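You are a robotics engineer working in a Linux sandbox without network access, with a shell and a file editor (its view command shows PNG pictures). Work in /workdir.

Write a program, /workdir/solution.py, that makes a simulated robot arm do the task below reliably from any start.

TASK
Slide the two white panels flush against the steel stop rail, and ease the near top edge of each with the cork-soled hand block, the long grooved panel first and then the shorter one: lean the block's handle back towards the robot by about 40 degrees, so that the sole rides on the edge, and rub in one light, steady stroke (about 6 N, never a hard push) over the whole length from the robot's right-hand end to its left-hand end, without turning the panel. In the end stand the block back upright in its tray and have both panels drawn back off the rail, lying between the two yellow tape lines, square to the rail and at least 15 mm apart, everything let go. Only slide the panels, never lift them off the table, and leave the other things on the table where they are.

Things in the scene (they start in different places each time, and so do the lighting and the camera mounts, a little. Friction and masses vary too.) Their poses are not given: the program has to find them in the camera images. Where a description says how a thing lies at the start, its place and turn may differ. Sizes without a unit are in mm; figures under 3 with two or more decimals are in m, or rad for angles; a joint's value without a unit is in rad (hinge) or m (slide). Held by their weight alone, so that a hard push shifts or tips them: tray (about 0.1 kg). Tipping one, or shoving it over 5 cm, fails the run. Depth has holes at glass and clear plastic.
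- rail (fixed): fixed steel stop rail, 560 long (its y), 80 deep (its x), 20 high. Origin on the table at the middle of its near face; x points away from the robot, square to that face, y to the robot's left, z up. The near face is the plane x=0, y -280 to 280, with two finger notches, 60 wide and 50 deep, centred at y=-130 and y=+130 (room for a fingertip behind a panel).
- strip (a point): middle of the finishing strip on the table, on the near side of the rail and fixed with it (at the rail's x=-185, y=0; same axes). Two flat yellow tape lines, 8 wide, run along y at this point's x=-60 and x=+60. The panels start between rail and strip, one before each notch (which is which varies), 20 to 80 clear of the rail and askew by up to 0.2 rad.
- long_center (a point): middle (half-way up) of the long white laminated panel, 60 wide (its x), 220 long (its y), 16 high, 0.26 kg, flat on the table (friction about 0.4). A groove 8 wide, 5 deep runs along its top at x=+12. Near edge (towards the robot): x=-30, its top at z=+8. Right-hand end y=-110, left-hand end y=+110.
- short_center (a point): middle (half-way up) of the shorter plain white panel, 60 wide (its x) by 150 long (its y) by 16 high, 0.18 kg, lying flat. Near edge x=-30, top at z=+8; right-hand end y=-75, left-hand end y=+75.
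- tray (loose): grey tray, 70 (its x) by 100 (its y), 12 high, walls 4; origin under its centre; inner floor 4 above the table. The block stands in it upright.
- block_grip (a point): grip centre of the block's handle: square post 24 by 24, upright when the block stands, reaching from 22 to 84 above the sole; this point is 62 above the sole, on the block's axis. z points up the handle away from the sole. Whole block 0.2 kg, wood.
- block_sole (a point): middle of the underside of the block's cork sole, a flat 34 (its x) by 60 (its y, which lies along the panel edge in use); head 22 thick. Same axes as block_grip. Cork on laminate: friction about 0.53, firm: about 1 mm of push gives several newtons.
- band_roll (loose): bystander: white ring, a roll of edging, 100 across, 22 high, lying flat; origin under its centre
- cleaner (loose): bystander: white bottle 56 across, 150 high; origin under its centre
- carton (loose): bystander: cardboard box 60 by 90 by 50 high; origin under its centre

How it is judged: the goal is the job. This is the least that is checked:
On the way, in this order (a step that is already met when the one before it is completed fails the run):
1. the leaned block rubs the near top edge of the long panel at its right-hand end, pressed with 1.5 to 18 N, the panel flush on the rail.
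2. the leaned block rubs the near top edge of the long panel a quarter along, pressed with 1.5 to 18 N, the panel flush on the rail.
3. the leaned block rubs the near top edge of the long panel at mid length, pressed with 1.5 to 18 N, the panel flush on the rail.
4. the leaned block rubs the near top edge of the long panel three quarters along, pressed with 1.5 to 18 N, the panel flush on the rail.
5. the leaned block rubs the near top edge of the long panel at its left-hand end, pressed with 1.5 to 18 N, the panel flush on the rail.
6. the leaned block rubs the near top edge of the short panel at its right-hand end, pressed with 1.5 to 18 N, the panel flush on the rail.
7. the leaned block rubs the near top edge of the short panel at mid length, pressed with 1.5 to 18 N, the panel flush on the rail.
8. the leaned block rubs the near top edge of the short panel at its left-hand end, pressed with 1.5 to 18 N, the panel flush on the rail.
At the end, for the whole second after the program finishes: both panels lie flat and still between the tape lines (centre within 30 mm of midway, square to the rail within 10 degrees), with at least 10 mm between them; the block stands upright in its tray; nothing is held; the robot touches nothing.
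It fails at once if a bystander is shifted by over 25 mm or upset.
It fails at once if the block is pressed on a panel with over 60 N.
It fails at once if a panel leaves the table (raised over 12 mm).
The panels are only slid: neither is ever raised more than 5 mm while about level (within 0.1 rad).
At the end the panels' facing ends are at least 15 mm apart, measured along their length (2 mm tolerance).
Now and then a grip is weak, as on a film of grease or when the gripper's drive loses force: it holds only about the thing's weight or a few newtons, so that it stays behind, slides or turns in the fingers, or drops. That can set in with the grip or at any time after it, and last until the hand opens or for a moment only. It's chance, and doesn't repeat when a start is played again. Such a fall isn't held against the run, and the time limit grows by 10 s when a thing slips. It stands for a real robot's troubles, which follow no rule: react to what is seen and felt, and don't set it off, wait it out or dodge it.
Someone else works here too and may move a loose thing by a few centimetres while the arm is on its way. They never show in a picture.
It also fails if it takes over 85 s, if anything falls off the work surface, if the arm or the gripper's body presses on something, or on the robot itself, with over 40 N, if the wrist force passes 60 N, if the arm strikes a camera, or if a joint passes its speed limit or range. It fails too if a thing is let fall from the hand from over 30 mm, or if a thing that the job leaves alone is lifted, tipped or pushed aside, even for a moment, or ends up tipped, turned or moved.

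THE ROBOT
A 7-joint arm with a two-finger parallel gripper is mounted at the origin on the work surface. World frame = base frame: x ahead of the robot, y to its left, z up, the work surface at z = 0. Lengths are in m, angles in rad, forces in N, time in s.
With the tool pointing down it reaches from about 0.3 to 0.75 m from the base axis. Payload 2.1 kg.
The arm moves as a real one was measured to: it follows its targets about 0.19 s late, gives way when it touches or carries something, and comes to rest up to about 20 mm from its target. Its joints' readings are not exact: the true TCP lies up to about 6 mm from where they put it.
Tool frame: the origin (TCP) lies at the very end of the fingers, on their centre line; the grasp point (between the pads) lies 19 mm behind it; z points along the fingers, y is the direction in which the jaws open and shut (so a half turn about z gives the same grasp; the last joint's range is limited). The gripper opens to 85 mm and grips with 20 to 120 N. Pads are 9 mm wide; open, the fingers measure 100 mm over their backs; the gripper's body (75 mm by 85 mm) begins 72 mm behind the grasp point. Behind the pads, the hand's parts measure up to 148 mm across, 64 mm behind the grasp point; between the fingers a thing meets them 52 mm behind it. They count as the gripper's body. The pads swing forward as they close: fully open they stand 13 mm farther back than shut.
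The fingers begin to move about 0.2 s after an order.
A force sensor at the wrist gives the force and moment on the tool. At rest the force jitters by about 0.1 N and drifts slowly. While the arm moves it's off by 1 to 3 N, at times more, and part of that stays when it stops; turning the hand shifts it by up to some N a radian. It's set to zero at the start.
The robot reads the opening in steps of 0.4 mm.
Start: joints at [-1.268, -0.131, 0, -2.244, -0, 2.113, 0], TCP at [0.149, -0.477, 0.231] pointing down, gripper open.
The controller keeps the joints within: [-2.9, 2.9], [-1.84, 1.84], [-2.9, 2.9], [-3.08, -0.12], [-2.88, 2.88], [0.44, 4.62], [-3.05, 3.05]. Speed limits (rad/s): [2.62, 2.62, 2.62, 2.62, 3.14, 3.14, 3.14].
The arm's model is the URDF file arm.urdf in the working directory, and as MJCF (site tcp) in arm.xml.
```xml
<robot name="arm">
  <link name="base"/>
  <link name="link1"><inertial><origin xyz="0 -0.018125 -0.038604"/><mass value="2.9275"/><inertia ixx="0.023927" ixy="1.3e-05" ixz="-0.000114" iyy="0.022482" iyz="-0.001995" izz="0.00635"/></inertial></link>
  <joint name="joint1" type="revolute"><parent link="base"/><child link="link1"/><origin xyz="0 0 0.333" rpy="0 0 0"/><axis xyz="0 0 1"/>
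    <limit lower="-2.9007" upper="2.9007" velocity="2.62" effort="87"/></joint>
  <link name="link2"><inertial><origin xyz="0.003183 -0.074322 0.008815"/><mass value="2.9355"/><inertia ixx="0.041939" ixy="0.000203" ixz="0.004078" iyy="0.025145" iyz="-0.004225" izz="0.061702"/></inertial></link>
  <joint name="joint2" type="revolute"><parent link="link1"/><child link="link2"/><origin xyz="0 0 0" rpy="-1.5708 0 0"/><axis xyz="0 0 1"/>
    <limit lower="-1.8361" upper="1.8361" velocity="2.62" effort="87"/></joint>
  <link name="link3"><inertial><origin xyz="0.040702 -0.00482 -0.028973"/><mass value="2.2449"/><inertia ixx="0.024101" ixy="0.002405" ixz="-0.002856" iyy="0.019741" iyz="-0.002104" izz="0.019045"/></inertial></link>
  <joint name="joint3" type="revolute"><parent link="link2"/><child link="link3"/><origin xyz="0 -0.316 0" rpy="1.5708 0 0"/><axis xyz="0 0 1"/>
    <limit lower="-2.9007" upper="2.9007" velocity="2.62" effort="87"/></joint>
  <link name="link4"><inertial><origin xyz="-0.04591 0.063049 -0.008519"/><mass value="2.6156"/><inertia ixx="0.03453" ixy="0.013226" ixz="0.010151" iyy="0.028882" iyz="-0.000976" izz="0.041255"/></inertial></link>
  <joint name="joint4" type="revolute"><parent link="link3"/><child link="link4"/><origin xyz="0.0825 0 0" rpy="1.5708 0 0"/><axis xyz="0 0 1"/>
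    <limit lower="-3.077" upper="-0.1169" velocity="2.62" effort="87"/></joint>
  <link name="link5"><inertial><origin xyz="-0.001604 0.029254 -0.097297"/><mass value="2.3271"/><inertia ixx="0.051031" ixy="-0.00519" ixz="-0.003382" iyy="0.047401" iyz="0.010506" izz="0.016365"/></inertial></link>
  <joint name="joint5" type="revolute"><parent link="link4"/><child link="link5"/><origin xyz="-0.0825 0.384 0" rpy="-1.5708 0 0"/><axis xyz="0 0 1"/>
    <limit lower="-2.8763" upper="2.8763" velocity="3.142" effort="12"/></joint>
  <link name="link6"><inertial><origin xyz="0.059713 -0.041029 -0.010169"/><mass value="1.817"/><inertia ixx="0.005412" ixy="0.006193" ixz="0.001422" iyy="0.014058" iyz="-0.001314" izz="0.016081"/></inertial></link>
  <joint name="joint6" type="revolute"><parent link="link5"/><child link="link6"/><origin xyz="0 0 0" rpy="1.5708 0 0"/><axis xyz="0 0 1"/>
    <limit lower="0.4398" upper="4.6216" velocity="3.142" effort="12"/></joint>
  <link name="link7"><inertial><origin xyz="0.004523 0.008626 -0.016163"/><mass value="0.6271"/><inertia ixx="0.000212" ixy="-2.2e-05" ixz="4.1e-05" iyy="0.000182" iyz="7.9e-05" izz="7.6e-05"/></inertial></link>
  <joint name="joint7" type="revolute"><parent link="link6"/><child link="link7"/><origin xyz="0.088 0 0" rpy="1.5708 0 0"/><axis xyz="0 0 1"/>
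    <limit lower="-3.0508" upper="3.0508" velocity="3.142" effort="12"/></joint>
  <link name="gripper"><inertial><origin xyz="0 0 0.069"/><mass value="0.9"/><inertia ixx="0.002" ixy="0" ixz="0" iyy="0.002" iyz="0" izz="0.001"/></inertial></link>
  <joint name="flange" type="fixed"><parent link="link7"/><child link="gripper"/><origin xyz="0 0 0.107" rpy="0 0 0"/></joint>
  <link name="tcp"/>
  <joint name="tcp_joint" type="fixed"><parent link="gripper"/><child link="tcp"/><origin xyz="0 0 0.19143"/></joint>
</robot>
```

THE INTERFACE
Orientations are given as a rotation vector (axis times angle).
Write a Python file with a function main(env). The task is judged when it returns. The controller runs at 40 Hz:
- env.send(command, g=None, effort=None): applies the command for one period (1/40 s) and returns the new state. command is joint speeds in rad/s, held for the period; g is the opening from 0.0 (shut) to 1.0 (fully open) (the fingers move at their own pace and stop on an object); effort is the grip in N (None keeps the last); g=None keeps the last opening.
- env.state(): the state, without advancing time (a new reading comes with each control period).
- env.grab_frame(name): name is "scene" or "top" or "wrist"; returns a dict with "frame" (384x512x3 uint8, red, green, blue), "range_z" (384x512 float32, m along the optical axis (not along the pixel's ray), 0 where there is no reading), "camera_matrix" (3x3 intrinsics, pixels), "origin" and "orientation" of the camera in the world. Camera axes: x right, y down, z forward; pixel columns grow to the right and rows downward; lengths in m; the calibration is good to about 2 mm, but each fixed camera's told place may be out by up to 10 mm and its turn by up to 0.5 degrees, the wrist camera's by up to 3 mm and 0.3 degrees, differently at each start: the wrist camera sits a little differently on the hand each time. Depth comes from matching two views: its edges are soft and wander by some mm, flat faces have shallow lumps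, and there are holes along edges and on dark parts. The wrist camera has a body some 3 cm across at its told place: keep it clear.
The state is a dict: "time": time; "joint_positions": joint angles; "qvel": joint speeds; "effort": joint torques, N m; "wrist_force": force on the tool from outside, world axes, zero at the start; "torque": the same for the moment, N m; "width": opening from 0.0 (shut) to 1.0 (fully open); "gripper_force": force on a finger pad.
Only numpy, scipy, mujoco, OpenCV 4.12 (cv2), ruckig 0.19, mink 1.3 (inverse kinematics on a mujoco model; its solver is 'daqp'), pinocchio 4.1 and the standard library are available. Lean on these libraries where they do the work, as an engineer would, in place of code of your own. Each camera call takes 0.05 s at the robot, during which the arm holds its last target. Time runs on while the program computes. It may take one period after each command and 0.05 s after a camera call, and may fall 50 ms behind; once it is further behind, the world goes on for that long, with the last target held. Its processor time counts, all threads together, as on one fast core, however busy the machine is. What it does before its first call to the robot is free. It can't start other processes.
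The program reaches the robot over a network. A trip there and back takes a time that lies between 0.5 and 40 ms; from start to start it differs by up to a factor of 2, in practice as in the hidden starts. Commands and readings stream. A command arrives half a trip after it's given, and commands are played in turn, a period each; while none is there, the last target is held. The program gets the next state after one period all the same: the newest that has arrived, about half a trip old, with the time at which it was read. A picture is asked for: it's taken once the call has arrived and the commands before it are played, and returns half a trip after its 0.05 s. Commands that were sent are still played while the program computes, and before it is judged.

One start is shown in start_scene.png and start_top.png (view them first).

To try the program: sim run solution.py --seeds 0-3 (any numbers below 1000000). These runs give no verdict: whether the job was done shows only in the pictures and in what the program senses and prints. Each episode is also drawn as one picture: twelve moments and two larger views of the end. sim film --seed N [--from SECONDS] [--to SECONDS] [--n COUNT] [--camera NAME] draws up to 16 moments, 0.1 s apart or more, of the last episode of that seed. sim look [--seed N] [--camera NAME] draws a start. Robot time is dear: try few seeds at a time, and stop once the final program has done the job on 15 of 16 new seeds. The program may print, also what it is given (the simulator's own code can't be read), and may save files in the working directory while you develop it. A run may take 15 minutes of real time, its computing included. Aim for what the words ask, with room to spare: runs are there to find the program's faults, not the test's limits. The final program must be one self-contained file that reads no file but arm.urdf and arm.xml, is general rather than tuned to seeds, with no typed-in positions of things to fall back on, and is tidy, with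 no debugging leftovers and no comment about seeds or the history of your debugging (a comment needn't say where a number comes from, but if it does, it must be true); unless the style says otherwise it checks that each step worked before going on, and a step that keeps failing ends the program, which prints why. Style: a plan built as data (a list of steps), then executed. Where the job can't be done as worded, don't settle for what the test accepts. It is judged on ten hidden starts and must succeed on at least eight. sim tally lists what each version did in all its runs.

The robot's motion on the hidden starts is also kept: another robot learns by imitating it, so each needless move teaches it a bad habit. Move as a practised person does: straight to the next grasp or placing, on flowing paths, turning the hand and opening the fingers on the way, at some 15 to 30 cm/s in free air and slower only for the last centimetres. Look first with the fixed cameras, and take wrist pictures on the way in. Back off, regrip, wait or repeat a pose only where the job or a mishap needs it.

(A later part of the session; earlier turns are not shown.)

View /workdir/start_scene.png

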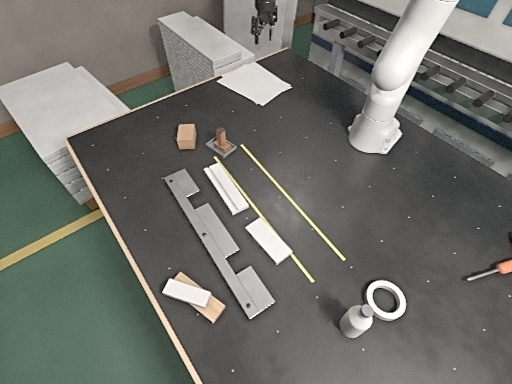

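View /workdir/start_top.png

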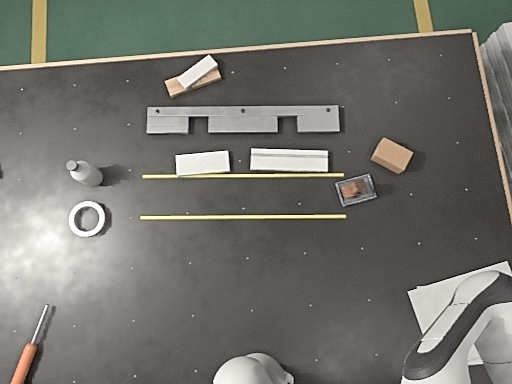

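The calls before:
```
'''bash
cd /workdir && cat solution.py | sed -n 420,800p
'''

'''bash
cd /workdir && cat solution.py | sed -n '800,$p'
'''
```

```text
            raise StepFailed("the hand has run into something")

    def advance_path(self):
        joints = self.solver.q
        swinging = any(isinstance(leg, Swing) for leg in self.legs)
        carried = np.zeros(7)
        for leg in self.legs:
            carried -= leg.joints()
            leg.time += DT * self.pace
            carried += leg.joints()
        self.solver.update(joints + carried)
        self.legs = [leg for leg in self.legs if leg.time < leg.profile.duration]
        if self.pressing:
            direction, force = self.pressing
            lack = force + self.force(2) @ direction
            self.touching = self.touching or force - lack > 1.5
            advance = min(np.clip(self.FORCE_GAIN * lack, -0.05, TOUCH_SPEED) * DT, self.reach)
            self.goal[:3] += advance * direction
            self.reach -= advance
        if self.time > self.yield_until:
            self.yielding = []

        before, self.reference = self.reference, self.goal - sum((leg.remainder() for leg in self.legs), np.zeros(6))
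        self.hand_task.set_target(mink.SE3.from_matrix(hand_matrix(self.reference)))
        self.posture_task.gain = 0.0 if swinging else min(0.05, 6 * Leg.size(self.reference - before))
        speed = mink.solve_ik(self.solver, [self.hand_task, self.posture_task], DT, "daqp",
                              damping=1e-4, limits=self.limits)
        self.solver.integrate_inplace(speed, DT)
        load = max(np.abs(self.solver.q - joints).max() / DT / self.JOINT_PACE, 1e-3)
        self.pace = float(np.clip(self.pace / load, max(0.2, self.pace - 0.05), min(1.0, self.pace + 0.03)))

    def advance_wanted(self):
        before = self.wanted_speed
        for _ in range(5):
            pull = self.SMOOTHING * (self.solver.q - self.wanted) - 2 * self.DAMPING_RATIO * self.wanted_speed
            self.wanted_speed = self.wanted_speed + self.SMOOTHING * pull * DT / 5
            self.wanted = self.wanted + self.wanted_speed * DT / 5
        self.wanted_acceleration = (self.wanted_speed - before) / DT
        self.past.append(self.wanted)

    def joint_target(self):
        tip, flange = self.jacobians()
        inertial = np.zeros(7)
        mujoco.mj_crb(self.model, self.data)
        mujoco.mj_mulM(self.model, self.data, inertial, self.wanted_acceleration)
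        spring = self.JOINT_SPRING + flange.T @ self.FLANGE_SPRING @ flange
        damper = self.JOINT_DAMPER + flange.T @ self.FLANGE_DAMPER @ flange

        to_joints = np.linalg.pinv(tip)[:, :3]

        def without(direction, joint_motion):
            return joint_motion - to_joints @ direction * (direction @ tip[:3] @ joint_motion)

        error = self.past[0] - self.state["joint_positions"]
        speed_error = (self.past[1] - self.past[0]) / DT - self.state["qvel"]
        for direction in self.yielding:
            error = without(direction, error)
        if self.touching:
            # In contact the joints creep, so friction is met sharply, and only for the motion that happens.
            direction, force = self.pressing
            speed_error = without(direction, speed_error)
            creep = without(direction, self.wanted_speed) + 0.001 * to_joints @ direction
            friction = 0.93 * self.FRICTION * np.tanh((creep + 0.6 * error) / 0.004)
            push = self.PUSH_GAIN * (force + self.force(1) @ direction) * direction
        else:
            friction = 0.85 * self.FRICTION * np.tanh((self.wanted_speed + 4.0 * error) / 0.025)
            push = np.zeros(3)
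        integral_gain = self.INTEGRAL_GAIN / 2 if self.touching else self.INTEGRAL_GAIN
        self.trim = np.clip(self.trim + integral_gain * error * DT, -0.1, 0.1)
        torque = damper @ (self.wanted_speed + self.SPEED_GAIN * speed_error) + inertial + friction + push @ tip[:3]
        return self.wanted + np.linalg.solve(spring, torque) + self.GAIN * error + self.trim


# -------------------------------------------------------------------------------------- vision

class View:
    """One picture, with the table plane fitted to it and every pixel's height above that plane."""

    UNSEEN = 1.0  # the height given to pixels without a reading

    def __init__(self, frame):
        self.colour = frame["frame"]
        self.depth = cv2.medianBlur(frame["range_z"], 3)
        self.origin = np.array(frame["origin"])
        rotation = Rotation.from_rotvec(frame["orientation"]).as_matrix()
        self.pose = transform(self.origin, rotation)
        self.focal = frame["camera_matrix"][0][0]
        self.rays = rotation @ np.linalg.inv(frame["camera_matrix"])
        self.to_pixel = np.linalg.inv(self.rays)
        rows, columns = self.depth.shape

        points = self.points(*np.mgrid[4:rows:8, 4:columns:8].reshape(2, -1))
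        points = points[np.abs(points[:, 2]) < 0.03]
        if len(points) < 100:
            raise NotSeen("the table is not in the picture")
        terms = np.c_[points[:, :2], np.ones(len(points))]
        self.plane = np.array([0, 0, np.percentile(points[:, 2], 35)])
        for band in (0.009, 0.006, 0.004, 0.003):
            on_table = np.abs(points[:, 2] - terms @ self.plane) < band
            self.plane = np.linalg.lstsq(terms[on_table], points[on_table, 2], rcond=None)[0]

        climb = (np.r_[-self.plane[:2], 1] @ self.rays).astype(np.float32)
        u, v = np.arange(columns, dtype=np.float32), np.arange(rows, dtype=np.float32)[:, None]
        self.height = float(self.origin[2] - self.table_z(self.origin[:2])) \
            + self.depth * (climb[0] * u + climb[1] * v + climb[2])
        self.height[self.depth == 0] = self.UNSEEN

    def table_z(self, places):
        return places @ self.plane[:2] + self.plane[2]

    def above(self, places, height):
        """The points at a height above places on the table."""
        return np.concatenate([places, self.table_z(places)[..., None] + height], axis=-1)

    def table_tilt(self):
        return Rotation.from_rotvec([self.plane[1], -self.plane[0], 0]).as_matrix()

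    def points(self, rows, columns):
        return self.origin + np.c_[columns, rows, np.ones(len(rows))] @ self.rays.T * self.depth[rows, columns, None]

    def pixels(self, points):
        scaled = (points - self.origin) @ self.to_pixel.T
        return (scaled[..., :2] / scaled[..., 2:]).astype(np.float32)

    def brown(self):
        return cv2.inRange(cv2.cvtColor(self.colour, cv2.COLOR_RGB2HSV), (2, 55, 22), (17, 255, 255)) > 0

    def top_edge(self, shape, pose, outline):
        """Sharp points on a shape's top edge, from the steps in brightness beside its depth outline."""
        levels = to_local(pose, outline)
        near = levels[shape.distance(levels).argmin(axis=0), np.arange(levels.shape[1])]
        near = near[np.abs(shape.distance(near)) < 0.004]
        if not len(near):
            return np.zeros((0, 2))
        outward = np.stack([shape.distance(near + step) - shape.distance(near - step)
                            for step in 1e-4 * np.eye(2)], axis=-1) / 2e-4
        across = np.arange(-0.006, 0.0061, 0.0004) - shape.distance(near)[:, None]
        lines = to_world(pose, near[:, None] + across[..., None] * outward[:, None])
        grey = cv2.cvtColor(self.colour, cv2.COLOR_RGB2GRAY).astype(np.float32)
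        profile = cv2.remap(grey, self.pixels(self.above(lines, shape.height)), None, cv2.INTER_LINEAR)
        drop = profile[:, :-4] - profile[:, 4:]
        strong = drop >= np.maximum(0.5 * drop.max(axis=1, keepdims=True), 15)
        innermost = strong & (np.cumsum(~strong & (np.cumsum(strong, axis=1) > 0), axis=1) == 0)
        found = innermost.any(axis=1)
        weight = (drop * innermost)[found, :, None]
        return (weight * lines[found, 2:-2]).sum(axis=1) / weight.sum(axis=1)


class PlanView:
    """A view resampled from above, at the height of the things sought, on a grid about a centre."""

    def __init__(self, view, centre, size, cell, top=0.017, threshold=0.0085):
        self.view, self.centre, self.cell, self.corner = view, centre, cell, -np.divide(size, 2)
        self.top, self.threshold = top, threshold
        corner, step_x, step_y = view.above(self.world(np.array([[0, 0], [1, 0], [0, 1]])), top) - view.origin
        warp = view.to_pixel @ np.c_[step_y - corner, step_x - corner, corner]
        self.height = cv2.warpPerspective(view.height, warp, (round(size[1] / cell), round(size[0] / cell)),
                                          flags=cv2.INTER_LINEAR | cv2.WARP_INVERSE_MAP, borderValue=View.UNSEEN)
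        hidden = (self.height > top + 0.014) | (self.height < -0.015)
        self.seen = cv2.dilate(hidden.astype(np.uint8), np.ones((3, 3), np.uint8)) == 0

    def world(self, cells):
        return to_world(self.centre, self.corner + cells * self.cell)

    def search(self, shape, turn_range, known=()):
        """Best match of a raised shape on a clear table, beside the known (shape, pose) pairs.

        Returns its pose and its share of the full score.
        """
        evidence = (np.where(self.height > self.threshold, 1, -1) * self.seen).astype(np.float32)
        places = self.world(np.moveaxis(np.indices(evidence.shape), 0, -1))
        for other, pose in known:
            evidence[other.distance(to_local(pose, places)) < 0.003] = 0
        extent = shape.size + np.sin(turn_range) * np.flip(shape.size)
        half = np.ceil((extent / 2 + 0.012) / self.cell).astype(int)
        grid = np.moveaxis(np.mgrid[-half[0]:half[0] + 1, -half[1]:half[1] + 1], 0, -1) * self.cell
        middle = -self.corner / self.cell - half
        found = []
        for turn in np.linspace(-turn_range, turn_range, 2 * round(turn_range * shape.size[1] / 0.02) + 1):
            outside = shape.distance(to_local(np.array([0, 0, turn]), grid))
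            template = ((outside < 0) * 2.0 - (outside < 0.012)).astype(np.float32)
            score = cv2.matchTemplate(evidence, template, cv2.TM_CCORR) / np.abs(template).sum()
            # Among like matches, as when the ends are hidden, the one nearest the centre wins.
            away = self.cell * np.hypot(*(np.indices(score.shape) - middle[:, None, None]))
            score -= np.minimum(0.8 * away, 0.04) + 0.05 * away
            best = np.unravel_index(score.argmax(), score.shape)
            found.append((np.r_[self.world(best + half), self.centre[2] + turn], score[best]))
        return max(found, key=lambda match: match[1])

    def outline(self):
        """Where the height crosses the threshold: on each line of sight, at top level and at that height."""
        excess, crossings = self.height - self.threshold, []
        for step in ((1, 0), (0, 1)):
            here = np.s_[:excess.shape[0] - step[0], :excess.shape[1] - step[1]]
            there = np.s_[step[0]:, step[1]:]
            cross = (excess[here] * excess[there] < 0) & self.seen[here] & self.seen[there]
            part = excess[here][cross] / (excess[here][cross] - excess[there][cross])
            crossings.append(np.argwhere(cross) + part[:, None] * step)
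        upper, eye = self.world(np.vstack(crossings)), self.view.origin
        return np.stack([upper, upper + (upper - eye[:2]) * (self.top - self.threshold) / eye[2]])

    def refine(self, shape, pose, known=()):
        """Fit a shape to the depth outline, then to the sharper colour edges: (pose, outline length seen)."""
        outline = self.outline()
        own = np.abs(shape.distance(to_local(pose, outline))).min(axis=0)
        mine = own < 0.02
        for other, other_pose in known:
            mine &= own < np.abs(other.distance(to_local(other_pose, outline))).min(axis=0)
        stride = mine.sum() // 250 + 1
        outline = outline[:, mine][:, ::stride]
        for gate in (0.02, 0.005):
            pose, count = fit_shape(shape, pose, outline, gate)
        edge = self.view.top_edge(shape, pose, outline)
        if len(edge) > count / 2:
            pose, _ = fit_shape(shape, pose, edge[None], 0.005)
        return pose, count * stride * self.cell


def fit_shape(shape, start, outline, gate):
    """Robust fit to the outline points within a gate: (pose, number of points that lie on it)."""
    def distances(pose, points):
        return shape.distance(to_local(pose, points)).min(axis=0)

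    near = outline[:, np.abs(distances(start, outline)) < gate]
    pose = least_squares(lambda pose: np.r_[distances(pose, near), (pose - start) * [0.2, 0.2, 0.04]], start,
                         loss="soft_l1", f_scale=0.0006, max_nfev=8, ftol=1e-3, x_scale=[0.01, 0.01, 0.1]).x
    return pose, np.sum(np.abs(distances(pose, near)) < 0.0025)


class BlockSighting:
    """The brown surface points and the silhouette seen within a box, given by its pose and size."""

    def __init__(self, view, box, size):
        self.view = view
        brown = view.brown()
        rows, columns = np.nonzero(brown & (view.height > 0.006) & (view.depth > 0))
        close = box_distance((view.points(rows, columns) - box[:3, 3]) @ box[:3, :3], size) < 0
        core = np.zeros(brown.shape, np.uint8)
        core[rows[close], columns[close]] = 1
        core = cv2.morphologyEx(core, cv2.MORPH_OPEN, np.ones((3, 3), np.uint8))
        jump = cv2.morphologyEx(view.depth, cv2.MORPH_GRADIENT, np.ones((3, 3), np.uint8))
        points = view.points(*np.nonzero(core & (jump < 0.008)))
        self.points = points[::len(points) // 200 + 1]
        self.visible = len(points) > 40

        region = (brown & (cv2.dilate(core, np.ones((9, 9), np.uint8)) > 0)).astype(np.uint8)
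        region = cv2.morphologyEx(region, cv2.MORPH_CLOSE, np.ones((3, 3), np.uint8))
        # A border with something nearer, such as a finger, or with another brown thing is no silhouette.
        beside = (cv2.dilate(region, np.ones((5, 5), np.uint8)) == 0) & (view.depth > 0)
        window = np.ones((11, 11), np.uint8)
        behind = cv2.erode(np.where(beside, view.depth, np.float32(9)), window) > cv2.dilate(view.depth * core, window) - 0.025
        contours = cv2.findContours(region, cv2.RETR_EXTERNAL, cv2.CHAIN_APPROX_NONE)[0]
        border = np.vstack([np.zeros((0, 2), int)] + [contour[:, 0] for contour in contours])
        behind &= cv2.dilate((brown & (region == 0)).astype(np.uint8), np.ones((5, 5), np.uint8)) == 0
        border = border[behind[border[:, 1], border[:, 0]]]
        self.border = border[::len(border) // 100 + 1]

    def silhouette_misfit(self, pose):
        """Distance of the border from the block's outline in the picture, in metres at the block."""
        gaps = []
        for corners in self.view.pixels(BLOCK_CORNERS @ pose[:3, :3].T + pose[:3, 3]):
            hull = cv2.convexHull(corners)[:, 0].astype(float)
            normals = (np.roll(hull, -1, axis=0) - hull) @ [[0, -1], [1, 0]]
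            normals /= np.linalg.norm(normals, axis=1, keepdims=True)
            gaps.append((self.border @ normals.T - (hull * normals).sum(axis=1)).max(axis=1))
        return (np.min(gaps, axis=0) + 0.5) * np.linalg.norm(pose[:3, 3] - self.view.origin) / self.view.focal

    def fit(self, guess, free, steps=18):
        """Refine a guess of the block's pose: (pose, share of the evidence that agrees with it).

        `free` lists what may change, of the block's own three shifts and three turns.
        """
        free, pivot = list(free), 0.04 * UP

        def pose_for(values):
            change = np.zeros(6)
            change[free] = values - 0.02
            rotation = cv2.Rodrigues(change[3:] / 0.04)[0]
            return guess @ transform(pivot + change[:3] - rotation @ pivot, rotation)

        def misfit(values):
            pose = pose_for(values)
            surface = block_distance((self.points - pose[:3, 3]) @ pose[:3, :3])
            return np.r_[surface, self.silhouette_misfit(pose), 0.1 * (values - 0.02)]

        # The values are offset from zero, which sets the solver's first step and its probing step.
        result = least_squares(misfit, np.full(len(free), 0.02), loss="soft_l1", f_scale=0.001,
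                               diff_step=0.005, max_nfev=steps, ftol=3e-3)
        tolerance = max(0.002, 0.005 * np.linalg.norm(guess[:3, 3] - self.view.origin))
        return pose_for(result.x), np.mean(np.abs(result.fun) < tolerance)

    def best_fit(self, guesses, free=range(6), trial_steps=10):
        pose, _ = max((self.fit(guess, free, trial_steps) for guess in guesses), key=lambda fit: fit[1])
        return self.fit(pose, free)


def find_rail_and_panels(view):
    """Search the table in front of the robot: (rail pose, panel poses by name)."""
    plan = PlanView(view, np.array([0.6, 0, 0]), (0.8, 1.1), 0.005)
    rail, score = plan.search(RAIL, 0.3)
    if score < 0.5:
        raise NotSeen("the rail is not to be seen")
    plan = PlanView(view, compose(rail, [-0.08, 0, 0]), (0.4, 0.8), 0.004)
    known = [(RAIL, plan.refine(RAIL, rail)[0])]
    for name, shape in PANELS.items():
        pose, score = plan.search(shape, 0.4, known)
        if score < 0.5:
            raise NotSeen(f"the {name} panel is not to be seen")
        known.append((shape, plan.refine(shape, pose, known)[0]))
    return known[0][1], {name: pose for name, (_, pose) in zip(PANELS, known[1:])}


def find_bystanders(view, rail):
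    """Points, in the rail's frame, on whatever stands beside the panels' way."""
    mask = ((view.height > 0.012) & (view.height < 0.17)).astype(np.uint8)
    rows, columns = np.nonzero(cv2.morphologyEx(mask, cv2.MORPH_OPEN, np.ones((3, 3), np.uint8)))
    points = np.c_[to_local(rail, view.points(rows, columns)[:, :2]), view.height[rows, columns]]
    x, sideways = points[:, 0], np.abs(points[:, 1])
    # Between the rail and the strip, and no farther out than a panel can reach, there are only the panels.
    panels = (x > STRIP_X + 0.005) & (sideways < 0.275) & (points[:, 2] < 0.035)
    on_rail = RAIL.distance(points[:, :2]) < 0.015
    return points[(np.abs(x + 0.1) < 0.3) & (sideways > 0.18) & (sideways < 0.6) & ~panels & ~on_rail]


def brown_patches(view, lowest, highest):
    """(place, area) of each connected brown patch between two heights, the largest first."""
    mask = (view.brown() & (view.height > lowest) & (view.height < highest)).astype(np.uint8)
    mask = cv2.morphologyEx(mask, cv2.MORPH_OPEN, np.ones((3, 3), np.uint8))
    count, labels = cv2.connectedComponents(mask)
    rows, columns = np.nonzero(mask)
    points, labels, areas = view.points(rows, columns), labels[rows, columns], (view.depth[rows, columns] / view.focal) ** 2
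    patches = [(np.median(points[labels == label, :2], axis=0), areas[labels == label].sum())
               for label in range(1, count)]
    return sorted((patch for patch in patches if 0.25 < np.linalg.norm(patch[0]) < 0.85), key=lambda patch: -patch[1])


def find_small_brown_thing(view, near):
    """Place of the brown thing of the block's size that is nearest a place. None if there is none."""
    places = [place for place, area in brown_patches(view, 0.005, 0.11)
              if 0.0006 < area < 0.0042 and np.linalg.norm(place - near) < 0.3]
    return min(places, key=lambda place: np.linalg.norm(place - near), default=None)


def find_standing_block(view):
    """The block's pose if it is seen standing, with its x axis away from the robot; else None.

    Its handle is the only small brown thing that reaches so high.
    """
    for place, area in brown_patches(view, 0.066, 0.11)[:2]:
        if not 0.00012 < area < 0.002:
            continue
        sighting = BlockSighting(view, transform(view.above(place, BLOCK_HEIGHT / 2)), (0.085, 0.085, 0.12))
        pose, share = sighting.best_fit(
            [transform(view.above(place, TRAY_FLOOR), view.table_tilt() @ turned(yaw)) for yaw in (-1, 0, 1)],
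            free=(0, 1, 2, 5), trial_steps=3)
        if share > 0.6:
            return pose if pose[0, 0] > 0 else pose @ transform(rotation=turned(np.pi))
    return None


def find_fallen_block(view, near):
    """The block's pose, on whichever side it lies; None if it is not seen."""
    place = find_small_brown_thing(view, near)
    if place is None:
        return None
    sighting = BlockSighting(view, transform(view.above(place, 0.04)), (0.12, 0.12, 0.1))
    if not sighting.visible:
        return None
    top = np.median(sighting.points, axis=0)
    rests = [turned(yaw, lean) @ turned(spin)
             for yaw, (lean, spin) in product(np.arange(6) * np.pi / 3, ((1.65, 0), (1.85, np.pi / 2)))]
    pose, share = sighting.best_fit([transform(top - 0.013 * UP - 0.038 * rest[:, 2], rest) for rest in rests])
    return pose if share > 0.7 else None


# ------------------------------------------------------------------------------------- the job

FLUSH_X = -PANEL_WIDTH / 2  # a panel's centre, in the rail's frame, when it lies against the rail
PANEL_OPENING, BLOCK_OPENING = 0.080, 0.060
PANEL_CLEARANCE, BLOCK_CLEARANCE = 0.070, 0.075
END_MARGIN = 0.002  # the middle of the sole starts and stops this far inside a panel's ends
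```

```text
END_MARGIN = 0.002  # the middle of the sole starts and stops this far inside a panel's ends
HAND_HALF_WIDTH = 0.043
DODGE = np.radians(17)  # slant of the hand on the block, away from a tall thing at the end of the stroke


class Job:
    """What is known of the scene, and the skills that the plan's steps call."""

    def __init__(self, env):
        self.arm = Arm(env)
        self.rail = None
        self.panels = {}  # poses in the rail's frame
        self.notch = {}  # y of each panel's notch
        self.bystanders = None  # points on them, in the rail's frame
        self.tray = None
        self.block = None  # its pose where it stands; None while that is unknown
        self.in_hand = None  # its pose in the hand's frame while it is held
        self.view = None  # the latest wrist picture
        self.camera_mount = None

    # Looking

    def look(self):
        self.view = View(self.arm.picture("wrist"))

    def find_panels(self, cameras):
        """Search for the rail and the panels with the first of some fixed cameras that shows them all."""
        for camera in cameras:
            view = View(self.arm.picture(camera))
            try:
                rail, panels = find_rail_and_panels(view)
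            except NotSeen:
                continue
            self.panels = {name: relative(rail, pose) for name, pose in panels.items()}
            return view, rail
        raise NotSeen("the rail and the panels are not to be seen")

    def survey(self):
        """Find everything with the fixed cameras, and note where the wrist camera sits on the hand."""
        self.look()
        self.camera_mount = np.linalg.solve(self.arm.hand(), self.view.pose)
        self.view, self.rail = self.find_panels(("top", "scene"))
        right, left = sorted(self.panels, key=lambda name: self.panels[name][1])
        self.notch = {right: -NOTCH_Y, left: NOTCH_Y}
        self.bystanders = find_bystanders(self.view, self.rail)
        self.block = find_standing_block(self.view)
        if self.block is None:
            self.block = find_standing_block(View(self.arm.picture("scene")))
        if self.block is None:
            raise BlockMissing("the block is not to be seen")

    def see_panel(self, name, camera="wrist"):
        """Measure a panel against the rail. Only the wrist camera corrects the rail's own pose."""
        view = View(self.arm.picture(camera))
        shape, last = PANELS[name], self.panels[name]
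        plan = PlanView(view, compose(self.rail, [-0.08, last[1], 0]), (0.36, 0.44), 0.002)
        rail, seen = plan.refine(RAIL, self.rail,
                                 [(PANELS[other], compose(self.rail, at)) for other, at in self.panels.items()])
        if seen < 0.15:
            rail = self.rail
        if camera == "wrist":
            self.view, self.rail = view, rail
        known = [(RAIL, rail)] + [(PANELS[other], compose(rail, at))
                                  for other, at in self.panels.items() if other != name]
        pose = compose(rail, last)
        match, _ = PlanView(view, pose, (0.28, shape.size[1] + 0.18), 0.004).search(shape, 0.35, known)
        if np.abs(relative(pose, match) * [1, 1, 0.1]).max() > 0.007:
            pose = match
        pose, seen = plan.refine(shape, pose, known)
        if seen < 0.06:
            raise NotSeen(f"the {name} panel is not to be seen")
        self.panels[name] = relative(rail, pose)

    def is_flush(self, name):
        x, _, yaw = self.panels[name]
        return FLUSH_X - x < 0.004 and abs(yaw) < 0.05

    def is_on_strip(self, name):
        x, y, yaw = self.panels[name]
        return abs(x - STRIP_X) < 0.015 and abs(y - self.parking_place(name)) < 0.012 and abs(yaw) < 0.08

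    def see_block(self):
        self.look()
        block = find_standing_block(self.view)
        if block is None:
            raise BlockMissing("the block does not stand where it should")
        self.block = block

    def see_tray(self):
        """Find the tray in the latest wrist picture, near its last place or round the block."""
        near = self.tray if self.tray is not None else np.r_[self.block[:2, 3], angles_of(self.block[:3, :3])[0]]
        plan = PlanView(self.view, near, (0.24, 0.26), 0.002, top=0.009, threshold=0.0028)
        match, _ = plan.search(TRAY, 0.6)
        pose, seen = plan.refine(TRAY, match)
        self.tray = pose if seen > 0.09 else np.r_[match[:2], near[2]]

    def see_grip(self, adopt=False):
        """Measure the block in the hand, in the latest wrist picture. True if it is not where it was.

        With `adopt`, even a small difference in place is taken over.
        """
        hand = self.view.pose @ np.linalg.inv(self.camera_mount)
        sighting = BlockSighting(self.view, hand, (0.15, 0.042, 0.18))
        pose, share = hand @ self.in_hand, 0.0
        for slide, turn in ((0, 0), (0.02, 0), (0, 0.6), (0, -0.6)):
            if sighting.visible and share < 0.75:
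                guess = hand @ transform([0, 0, slide], turned(lean=turn)) @ self.in_hand
                pose, share = max((pose, share), sighting.fit(guess, (0, 1, 2, 3)), key=lambda fit: fit[1])
        if share < 0.4:
            return True
        seen = np.linalg.solve(hand, pose)
        change = np.linalg.solve(self.in_hand, seen)
        slipped = np.linalg.norm(change[:3, 3]) > 0.004 or Rotation.from_matrix(change[:3, :3]).magnitude() > 0.06
        if slipped:
            self.in_hand = seen
        elif adopt:
            self.in_hand[:3, 3] = seen[:3, 3]
        return slipped

    def check_grip(self, adopt=False):
        if self.see_grip(adopt):
            raise GripFailed("the block has slipped in the fingers")

    # Moving

    def approach(self, target, clearance, observe, glance=None, look_within=None):
        """Head for a spot above target(), with a glance on the way and a last look on arriving.

        Returns the target, with the hand still moving.
        """
        arm, pose = self.arm, target()
        arm.travel(raised(pose, clearance))
        if glance:
            arm.run(0.09)
            glance()
            pose = target()
            arm.move(raised(pose, clearance), FREE_SPEED)
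        for attempt in range(3):
            arm.run(look_within or clearance / 3)
            try:
                observe()
            except NotSeen:
                if attempt:
                    raise
                arm.run()
                continue
            last, pose = pose, target()
            if Leg.size((pose - last) * [1, 1, 0.5, 0.2, 0.2, 0.2]) < 0.015:
                return pose
            arm.move(raised(pose, clearance), FREE_SPEED)
        raise StepFailed("the target keeps moving")

    def rise(self, height):
        """Start upwards, returning when the next move can be blended in."""
        self.arm.shift(UP * height, FREE_SPEED)
        self.arm.run(0.45 * height)

    def rail_axis(self, index):
        return turned(self.rail[2])[:, index]

    def on_table(self, pose, height, lean=0.0):
        """The frame at a height above a flat pose."""
        return transform(self.view.above(pose[:2], height), self.view.table_tilt() @ turned(pose[2], lean))

    def feel_for_rail(self):
        """Creep on with a panel until the rail stops it."""
        arm, forward = self.arm, self.rail_axis(0)
        arm.run(0.002)
        arm.yield_along(forward)
        arm.shift(0.03 * forward, 1.5 * TOUCH_SPEED)
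        # In a weak grip the rail prises the fingers open before the force builds up.
        if not arm.run(until=lambda: arm.force() @ forward < -6.0 or arm.width > PANEL_WIDTH + 0.0003):
            raise StepFailed("the panel did not meet the rail")

    # Sliding the panels

    def hand_on_panel(self, panel, along):
        """The hand's pose for holding a panel, given in the rail's frame, `along` from its middle."""
        place = compose(compose(self.rail, panel), [0, along, 0])
        return hand_pose(self.on_table(place, TIP_HEIGHT - fingertip_setback(PANEL_WIDTH)) @ transform(rotation=HAND_DOWN))

    def grip_place(self, name):
        """The middle of the panel, unless only the notch leaves room for the far finger."""
        x, y, _ = self.panels[name]
        off_notch = y - self.notch[name]
        return np.clip(off_notch, -0.012, 0.012) - off_notch if x > FLUSH_X - 0.03 else 0.0

    def take_panel(self, name):
        """Grip a panel across its width, bearing down lightly so that it cannot lift."""
        arm, look = self.arm, partial(self.see_panel, name)
        arm.set_fingers(PANEL_OPENING)
        pose = self.approach(lambda: self.hand_on_panel(self.panels[name], self.grip_place(name)),
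                             PANEL_CLEARANCE, look, glance=look)
        arm.move(pose, NEAR_SPEED)
        arm.run()
        arm.grip(PANEL_WIDTH, PANEL_GRIP)
        arm.press(-UP, 2.5, reach=0.0035)
        return self.grip_place(name)

    def slide_panel(self, name, panel, along):
        goal = self.hand_on_panel(panel, along)
        goal[2] = self.arm.goal[2]
        self.arm.move(goal, SLIDE_SPEED)
        self.panels[name] = np.array(panel)

    def leave_panel(self, name):
        self.arm.let_go(PANEL_OPENING)
        self.rise(PANEL_CLEARANCE)
        self.see_panel(name)

    def push_to_rail(self, name):
        along = self.take_panel(name)
        self.slide_panel(name, [FLUSH_X - 0.004, self.notch[name] - along, 0], along)
        self.feel_for_rail()
        self.leave_panel(name)
        if not self.is_flush(name):
            raise StepFailed(f"the {name} panel is not flush")

    def parking_place(self, name):
        """A panel's y on the strip: in front of its notch, or moved over to stay clear of other things."""
        rim = np.linspace(-0.5, 0.5, 11)
        tray = to_local(self.rail, to_world(self.tray, np.array(list(product(rim, rim))) * TRAY_SIZE))
        x, y = np.vstack([self.bystanders[:, :2], tray]).T
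        y = y[np.abs(x - STRIP_X) < PANEL_WIDTH / 2 + 0.025]
        right, left = sorted(self.notch, key=self.notch.get)
        rightmost = y[y < 0].max(initial=-1) + 0.02 + PANEL_LENGTH[right] / 2
        leftmost = y[y > 0].min(initial=1) - 0.02 - PANEL_LENGTH[left] / 2
        spacing = (PANEL_LENGTH[right] + PANEL_LENGTH[left]) / 2 + 0.035
        right_y = max(min(-NOTCH_Y, leftmost - spacing), rightmost)
        left_y = min(max(NOTCH_Y, rightmost + spacing), leftmost)
        squeeze = max(0.0, spacing - (left_y - right_y)) / 2
        return left_y + squeeze if name == left else right_y - squeeze

    def draw_back(self, name):
        along = self.take_panel(name)
        self.slide_panel(name, [STRIP_X, self.parking_place(name), 0], along)
        self.arm.run()
        self.leave_panel(name)
        if not self.is_on_strip(name):
            raise StepFailed(f"the {name} panel is not square on the strip")

    def inspect(self):
        """With the hand clear, make sure that both panels still lie on the strip."""
        self.arm.run()
        for name in self.panels:
            self.see_panel(name, "scene")
            if not self.is_on_strip(name):
                self.draw_back(name)
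                self.arm.run()

    # Handling the block

    def hand_for_block(self, block):
        return hand_pose(block @ np.linalg.inv(self.in_hand))

    def hand_on_block(self):
        """The hand's pose for gripping the standing block; slanted if a tall thing is near the strokes' end."""
        end = max(self.notch[name] + length / 2 for name, length in PANEL_LENGTH.items())
        x, y, height = self.bystanders.T
        crowded = np.any((height > 0.07) & (x < 0) & (y > 0) & (y < end + HAND_HALF_WIDTH + 0.035))
        grasp = transform(UP * GRIP_HEIGHT, turned(roll=DODGE if crowded else 0.0) @ HAND_DOWN)
        return hand_pose(self.block @ grasp @ transform(UP * PAD_DEPTH))

    def take_block(self):
        """Have the block in the hand, upright and lifted, from wherever it is."""
        arm = self.arm
        if self.in_hand is not None:
            return
        arm.set_fingers(BLOCK_OPENING)
        if self.block is None:
            self.retrieve_block()
        if np.linalg.norm(self.hand_on_block()[:3] - arm.goal[:3]) < 0.04:  # the fingers are still round the post
            arm.wait(0.5, until=lambda: arm.width > BLOCK_OPENING - 0.005)
            self.see_block()
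        else:
            self.approach(self.hand_on_block, BLOCK_CLEARANCE, self.see_block)
        arm.move(self.hand_on_block(), NEAR_SPEED)
        if self.tray is None:
            arm.run(0.06)
            self.see_tray()
        arm.run()
        arm.grip(POST_WIDTH, BLOCK_GRIP)
        self.in_hand, arm.needs_firm_grip = np.linalg.solve(arm.hand(), self.block), True
        self.rise(BLOCK_CLEARANCE)
        self.look()
        self.check_grip(adopt=True)

    def hand_for_standing(self, place, height):
        """The hand's pose that has the block's lowest corner at a height, as upright as a modest tilt allows."""
        pose = self.hand_for_block(self.on_table(place, height))
        pose[4:] = np.clip(pose[4:], -0.45, 0.45)
        block = hand_matrix(pose) @ self.in_hand
        lowest = (BLOCK_CORNERS[0] @ block[2, :3]).min() + block[2, 3]
        pose[:3] += self.view.above(place[:2], height) - np.r_[block[:2, 3], lowest]
        return pose

    def lower_block(self, pose):
        """Lower the block to a pose just above its support, and feel for the support."""
        arm = self.arm
        arm.needs_firm_grip = False
        arm.move(pose, NEAR_SPEED)
        arm.run()
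        arm.wait(0.1)
        arm.tare()
        arm.press(-UP, RUB_FORCE)
        # In a weak grip the block gives way before the force builds up, so the depth counts too.
        arm.wait(2.5, until=lambda: arm.force()[2] > 3.0 or arm.position()[2] < pose[2] - 0.013)

    def release_block(self):
        self.block, self.in_hand = self.arm.hand() @ self.in_hand, None
        self.arm.let_go(BLOCK_OPENING)

    def is_in_tray(self):
        corners = BLOCK_CORNERS[0] @ self.block[:3, :3].T + self.block[:3, 3]
        return TRAY.distance(to_local(self.tray, corners[:, :2])).max() < -0.002

    def carry_block_to(self, place, height):
        """Stand the block at place(), watching the tray and the grip on the way in."""
        def observe():
            self.look()
            self.see_grip()
            if np.linalg.norm(self.tray[:2] - self.arm.goal[:2]) < 0.08:
                self.see_tray()

        clearance = BLOCK_CLEARANCE if height else 0.03
        # The last look comes late, since the block in the hand hides what lies ahead of it.
        self.lower_block(self.approach(lambda: self.hand_for_standing(place(), height + 0.005), clearance,
                                       observe, look_within=0.005))
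        self.release_block()

    def stow_block(self):
        if self.in_hand is not None or self.block is None or not self.is_in_tray():
            self.take_block()
            self.carry_block_to(lambda: self.tray, TRAY_FLOOR)
        self.rise(max(0.01, self.block[2, 3] + BLOCK_HEIGHT + 0.03 - self.arm.goal[2]))
        self.see_block()
        self.see_tray()
        if not self.is_in_tray():
            raise StepFailed("the block does not stand inside the tray")

    # Easing an edge

    def hand_on_edge(self, panel, along, gap=0.0):
        """The hand's pose that has the leaned sole on a panel's near top edge, or a gap off it."""
        edge = self.on_table(compose(compose(self.rail, panel), [-PANEL_WIDTH / 2, along, 0]), PANEL_HEIGHT, LEAN)
        return self.hand_for_block(edge @ transform([SOLE_RISE, 0, gap]))

    def nudge_to_rail(self, name):
        """Push a panel that has left the rail back against it, with the leaned sole."""
        arm, panel = self.arm, self.panels[name]
        start = self.hand_on_edge(panel - [0.012, 0, 0], 0.0)
        arm.move(raised(start, 0.03), FREE_SPEED)
        arm.run(0.008)
        arm.move(start, NEAR_SPEED)
        arm.run()
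        arm.wait(0.1)
        arm.tare()
        arm.move(self.hand_on_edge([FLUSH_X - 0.004, panel[1], 0], 0.0), RUB_SPEED)
        self.feel_for_rail()
        self.panels[name] = np.array([FLUSH_X, panel[1], 0])
        arm.relax()
        self.rise(0.03)

    def line_up(self, name, gap):
        """Bring the leaned sole towards the right-hand end of a flush panel. Returns the pose a gap off the edge."""
        def target():
            return self.hand_on_edge([FLUSH_X, self.panels[name][1], 0], END_MARGIN - PANEL_LENGTH[name] / 2, gap)

        def observe():
            self.see_panel(name)
            self.check_grip()

        for _ in range(2):
            clearance = 0.025 if self.arm.goal[4] > LEAN / 2 else 0.055
            start = self.approach(target, clearance, observe, glance=partial(self.see_panel, name, "scene"))
            if self.is_flush(name):
                return start
            self.nudge_to_rail(name)
        raise StepFailed(f"the {name} panel will not stay flush")

    def ease_edge(self, name):
        """One stroke over the whole edge, from the right-hand end to the left-hand one."""
        arm, gap = self.arm, 0.008
        self.take_block()
        start = self.line_up(name, gap)
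        normal, leftward = turned(self.rail[2], LEAN)[:, 2], self.rail_axis(1)
        forces = []

        def pressure():
            if (start[:3] - arm.position()) @ normal > gap + 0.007:
                raise GripFailed("the block gives way under the pressure")
            return arm.force(4) @ normal

        def note_pressure():
            forces.append(pressure())

        arm.move(start, NEAR_SPEED)
        arm.run(0.001)
        arm.shift(-0.003 * normal, TOUCH_SPEED)
        arm.run()
        arm.tare()
        arm.press(-normal, RUB_FORCE)
        if not arm.wait(3.0, until=lambda: pressure() > 0.7 * RUB_FORCE):
            raise GripFailed("the pressure on the edge does not build up")

        middle = self.panels[name][1]
        arm.shift((PANEL_LENGTH[name] - 2 * END_MARGIN) * leftward, RUB_SPEED)
        arm.press(-normal, RUB_FORCE + 2.0)  # only briefly: the force would dip as the joints break free
        arm.wait(0.6, until=note_pressure)
        arm.press(-normal, RUB_FORCE)
        arm.run(until=note_pressure)
        self.see_panel(name, "scene")
        dragged = self.panels[name][1] - middle
        if dragged > 0.008:  # the panel crept along the rail, and its end with it
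            arm.shift(min(dragged, 0.04) * leftward, RUB_SPEED)
            arm.run(until=note_pressure)
        arm.wait(0.05)

        print(f"the {name} edge was rubbed with {np.mean(forces):.1f} N ({min(forces):.1f} to {max(forces):.1f})")
        if np.sum(np.less(forces, 2.0)) * DT > 0.2 or max(forces) > 14.0:
            raise StepFailed("the stroke was not steady")
        if not self.is_flush(name) or not -0.012 < dragged < 0.04:
            raise StepFailed(f"the {name} panel moved under the stroke")

    def lift_off(self, height):
        """Leave the edge, and make sure that the rubbing has not shifted the block in the fingers."""
        if self.arm.pressing:
            self.arm.relax()
            self.arm.shift(0.008 * turned(self.rail[2], LEAN)[:, 2], NEAR_SPEED)
            self.rise(height)
            self.look()
            self.check_grip()

    # Mishaps

    def free_place(self):
        """A flat pose on the empty strip, in front of the hand."""
        y = to_local(self.rail, self.arm.goal[:2])[1]
        return compose(self.rail, [STRIP_X + 0.02, np.clip(y, -0.15, 0.15), 0])

    def recover(self, failure):
        """After a failed step, bring the hand clear, holding either nothing or the block firmly."""
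        arm = self.arm
        arm.relax()
        if self.in_hand is not None and not arm.held_width:
            self.in_hand = self.block = None
        if self.in_hand is None:
            arm.let_go(PANEL_OPENING)
            arm.shift(UP * max(0.0, 0.125 - arm.goal[2]), NEAR_SPEED)
            arm.run(0.02)
        elif isinstance(failure, GripFailed):
            self.put_block_down()
        else:
            self.rise(0.03)
        if isinstance(failure, BlockMissing):
            self.block = None
        elif isinstance(failure, NotSeen):
            arm.run()
            self.find_panels(("scene", "top"))

    def put_block_down(self):
        """Stand a slipping block on the nearest clear spot, so that it can be gripped afresh."""
        arm = self.arm
        arm.needs_firm_grip = False
        if arm.goal[2] < 0.075 and arm.goal[4] > LEAN / 2:
            self.rise(0.03)
        self.look()
        self.see_grip()
        lifted = (arm.hand() @ self.in_hand)[:3, 3] - self.block[:3, 3]
        if np.linalg.norm(lifted[:2]) < 0.015:
            if lifted[2] > 0.003:
                self.lower_block(raised(self.hand_for_block(self.block), 0.003))
            self.release_block()
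        elif np.linalg.norm(self.tray[:2] - arm.goal[:2]) < 0.15 and arm.goal[2] > 0.09:
            self.carry_block_to(lambda: self.tray, TRAY_FLOOR)
        else:
            place = self.free_place()
            self.carry_block_to(lambda: place, 0.0)

    def retrieve_block(self):
        """Find the block after losing it, and stand it up if it has fallen over."""
        arm = self.arm
        place = None
        for camera in ("scene", "top", "wrist"):
            view = View(arm.picture(camera))
            self.block = find_standing_block(view)
            if self.block is not None:
                return
            place = find_small_brown_thing(view, arm.goal[:2])
            if place is not None:
                break
        if place is None:
            raise BlockMissing("the block is not to be seen")
        arm.travel(np.r_[place - [0, 0.04], 0.13, 0, 0, 0])
        arm.run()
        self.look()
        self.block = find_standing_block(self.view)
        if self.block is None:
            block = find_fallen_block(self.view, place)
            if block is None:
                raise StepFailed("the fallen block cannot be made out")
            self.stand_up(block)

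    def is_clear_of_bystanders(self, pose):
        """Whether the gripper's body and the wrist keep away from the other things in a pose."""
        spine = pose[:3] - np.outer([0.1, 0.15, 0.2, 0.25, 0.3], hand_matrix(pose)[:3, 2])
        spine[:, :2] = to_local(self.rail, spine[:, :2])
        gaps = np.linalg.norm(self.bystanders[:, None] - spine, axis=-1)
        return np.all(gaps > [0.045, 0.06, 0.07, 0.08, 0.09])

    def ways_to_stand_up(self, block):
        """Reachable (strain, pick, put) hand poses that grip the lying post at a slant and stand it on the strip."""
        arm, post = self.arm, block[:3, 2]
        jaws = min(block[:3, 0], block[:3, 1], key=lambda axis: abs(axis[2]))
        under = np.cross(jaws, post) * -np.sign(np.cross(jaws, post)[2])
        place = compose(self.rail, [STRIP_X, 0, 0])
        for slant, side in product(np.radians([60, 74, 86]), (jaws, -jaws)):
            fingers = np.sin(slant) * under - np.cos(slant) * post
            tip = block[:3, 3] + GRIP_HEIGHT * post + 0.012 * fingers
            tip -= fingers * max(0.0, self.view.table_z(tip[:2]) + TIP_HEIGHT - tip[2]) / -fingers[2]
            hand = transform(tip, np.c_[np.cross(side, fingers), side, fingers])
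            picking = arm.joints_for(raised(hand_pose(hand), 0.04))
            if picking is None or not self.is_clear_of_bystanders(hand_pose(hand)):
                continue
            # The hand tilts by no more than 65 degrees; the block rights itself from what is left.
            left = max(0.0, slant - np.radians(65))
            short = Rotation.from_rotvec(left * block[:3, :3].T @ np.cross(post, under))
            for yaw in np.arange(-4, 4) * np.pi / 4:
                standing = self.on_table(np.r_[place[:2], yaw], 0.005) @ transform(rotation=short.as_matrix())
                standing[2, 3] -= (BLOCK_CORNERS[0] @ standing[2, :3]).min()
                put = hand_pose(standing @ np.linalg.solve(block, hand))
                putting = arm.joints_for(raised(put, 0.03))
                if putting is not None and self.is_clear_of_bystanders(put):
                    travel = np.abs(picking - arm.solver.q).max() + np.abs(putting - picking).max()
                    twist = np.abs([picking[2], picking[4], putting[2], putting[4]]).max()
                    stretch = max(0.0, picking[3] + 1.3, putting[3] + 1.3, -2.7 - putting[3])
                    yield travel + twist + 5 * stretch + 8 * max(0.0, left - 0.17), hand_pose(hand), put

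    def stand_up(self, block):
        arm = self.arm
        way = min(self.ways_to_stand_up(block), key=lambda way: way[0], default=None)
        if way is None:
            raise StepFailed("the fallen block is out of reach")
        _, pick, put = way
        arm.set_fingers(POST_WIDTH + 0.018)
        arm.travel(raised(pick, 0.08))
        arm.run(0.003)
        arm.move(pick, RUB_SPEED)
        arm.run()
        arm.grip(POST_WIDTH, BLOCK_GRIP)
        self.in_hand, self.block = np.linalg.solve(arm.hand(), block), block
        self.rise(0.13)
        arm.travel(raised(put, 0.06))
        arm.run(0.01)
        self.lower_block(put)
        self.release_block()
        arm.wait(0.2)
        self.rise(BLOCK_CLEARANCE)
        self.block = self.on_table(np.r_[self.block[:2, 3], np.arctan(self.block[1, 0] / self.block[0, 0])], 0.0)


# ------------------------------------------------------------------------------------ the plan

@dataclass(frozen=True)
class Step:
    title: str
    skill: Callable
    arguments: tuple = ()


def build_plan(job):
    right, left = sorted(job.notch, key=job.notch.get)
    return [
        Step(f"slide the {right} panel to the rail", job.push_to_rail, (right,)),
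        Step(f"slide the {left} panel to the rail", job.push_to_rail, (left,)),
        Step("take the block", job.take_block),
        Step("ease the long panel's edge", job.ease_edge, ("long",)),
        Step("lift off the long panel", job.lift_off, (0.025,)),
        Step("ease the short panel's edge", job.ease_edge, ("short",)),
        Step("lift off the short panel", job.lift_off, (0.06,)),
        Step("stand the block in its tray", job.stow_block),
        Step(f"draw the {right} panel back", job.draw_back, (right,)),
        Step(f"draw the {left} panel back", job.draw_back, (left,)),
        Step("inspect the panels", job.inspect),
    ]


def execute(job, steps):
    """Run the steps in order, each until it works. False if one keeps failing."""
    for step in steps:
        failure = None
        for _ in range(ATTEMPTS):
            try:
                if failure:
                    job.recover(failure)
                step.skill(*step.arguments)
                print(f"{job.arm.time:5.1f} s  done: {step.title}")
                break
            except StepFailed as problem:
                failure = problem
                print(f"{job.arm.time:5.1f} s  trouble: {problem}")
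        else:
            print(f"Giving up, could not {step.title}: {failure}")
            return False
    return True


def main(env):
    job = Job(env)
    if execute(job, [Step("find the things", job.survey)]):
        execute(job, build_plan(job))
```

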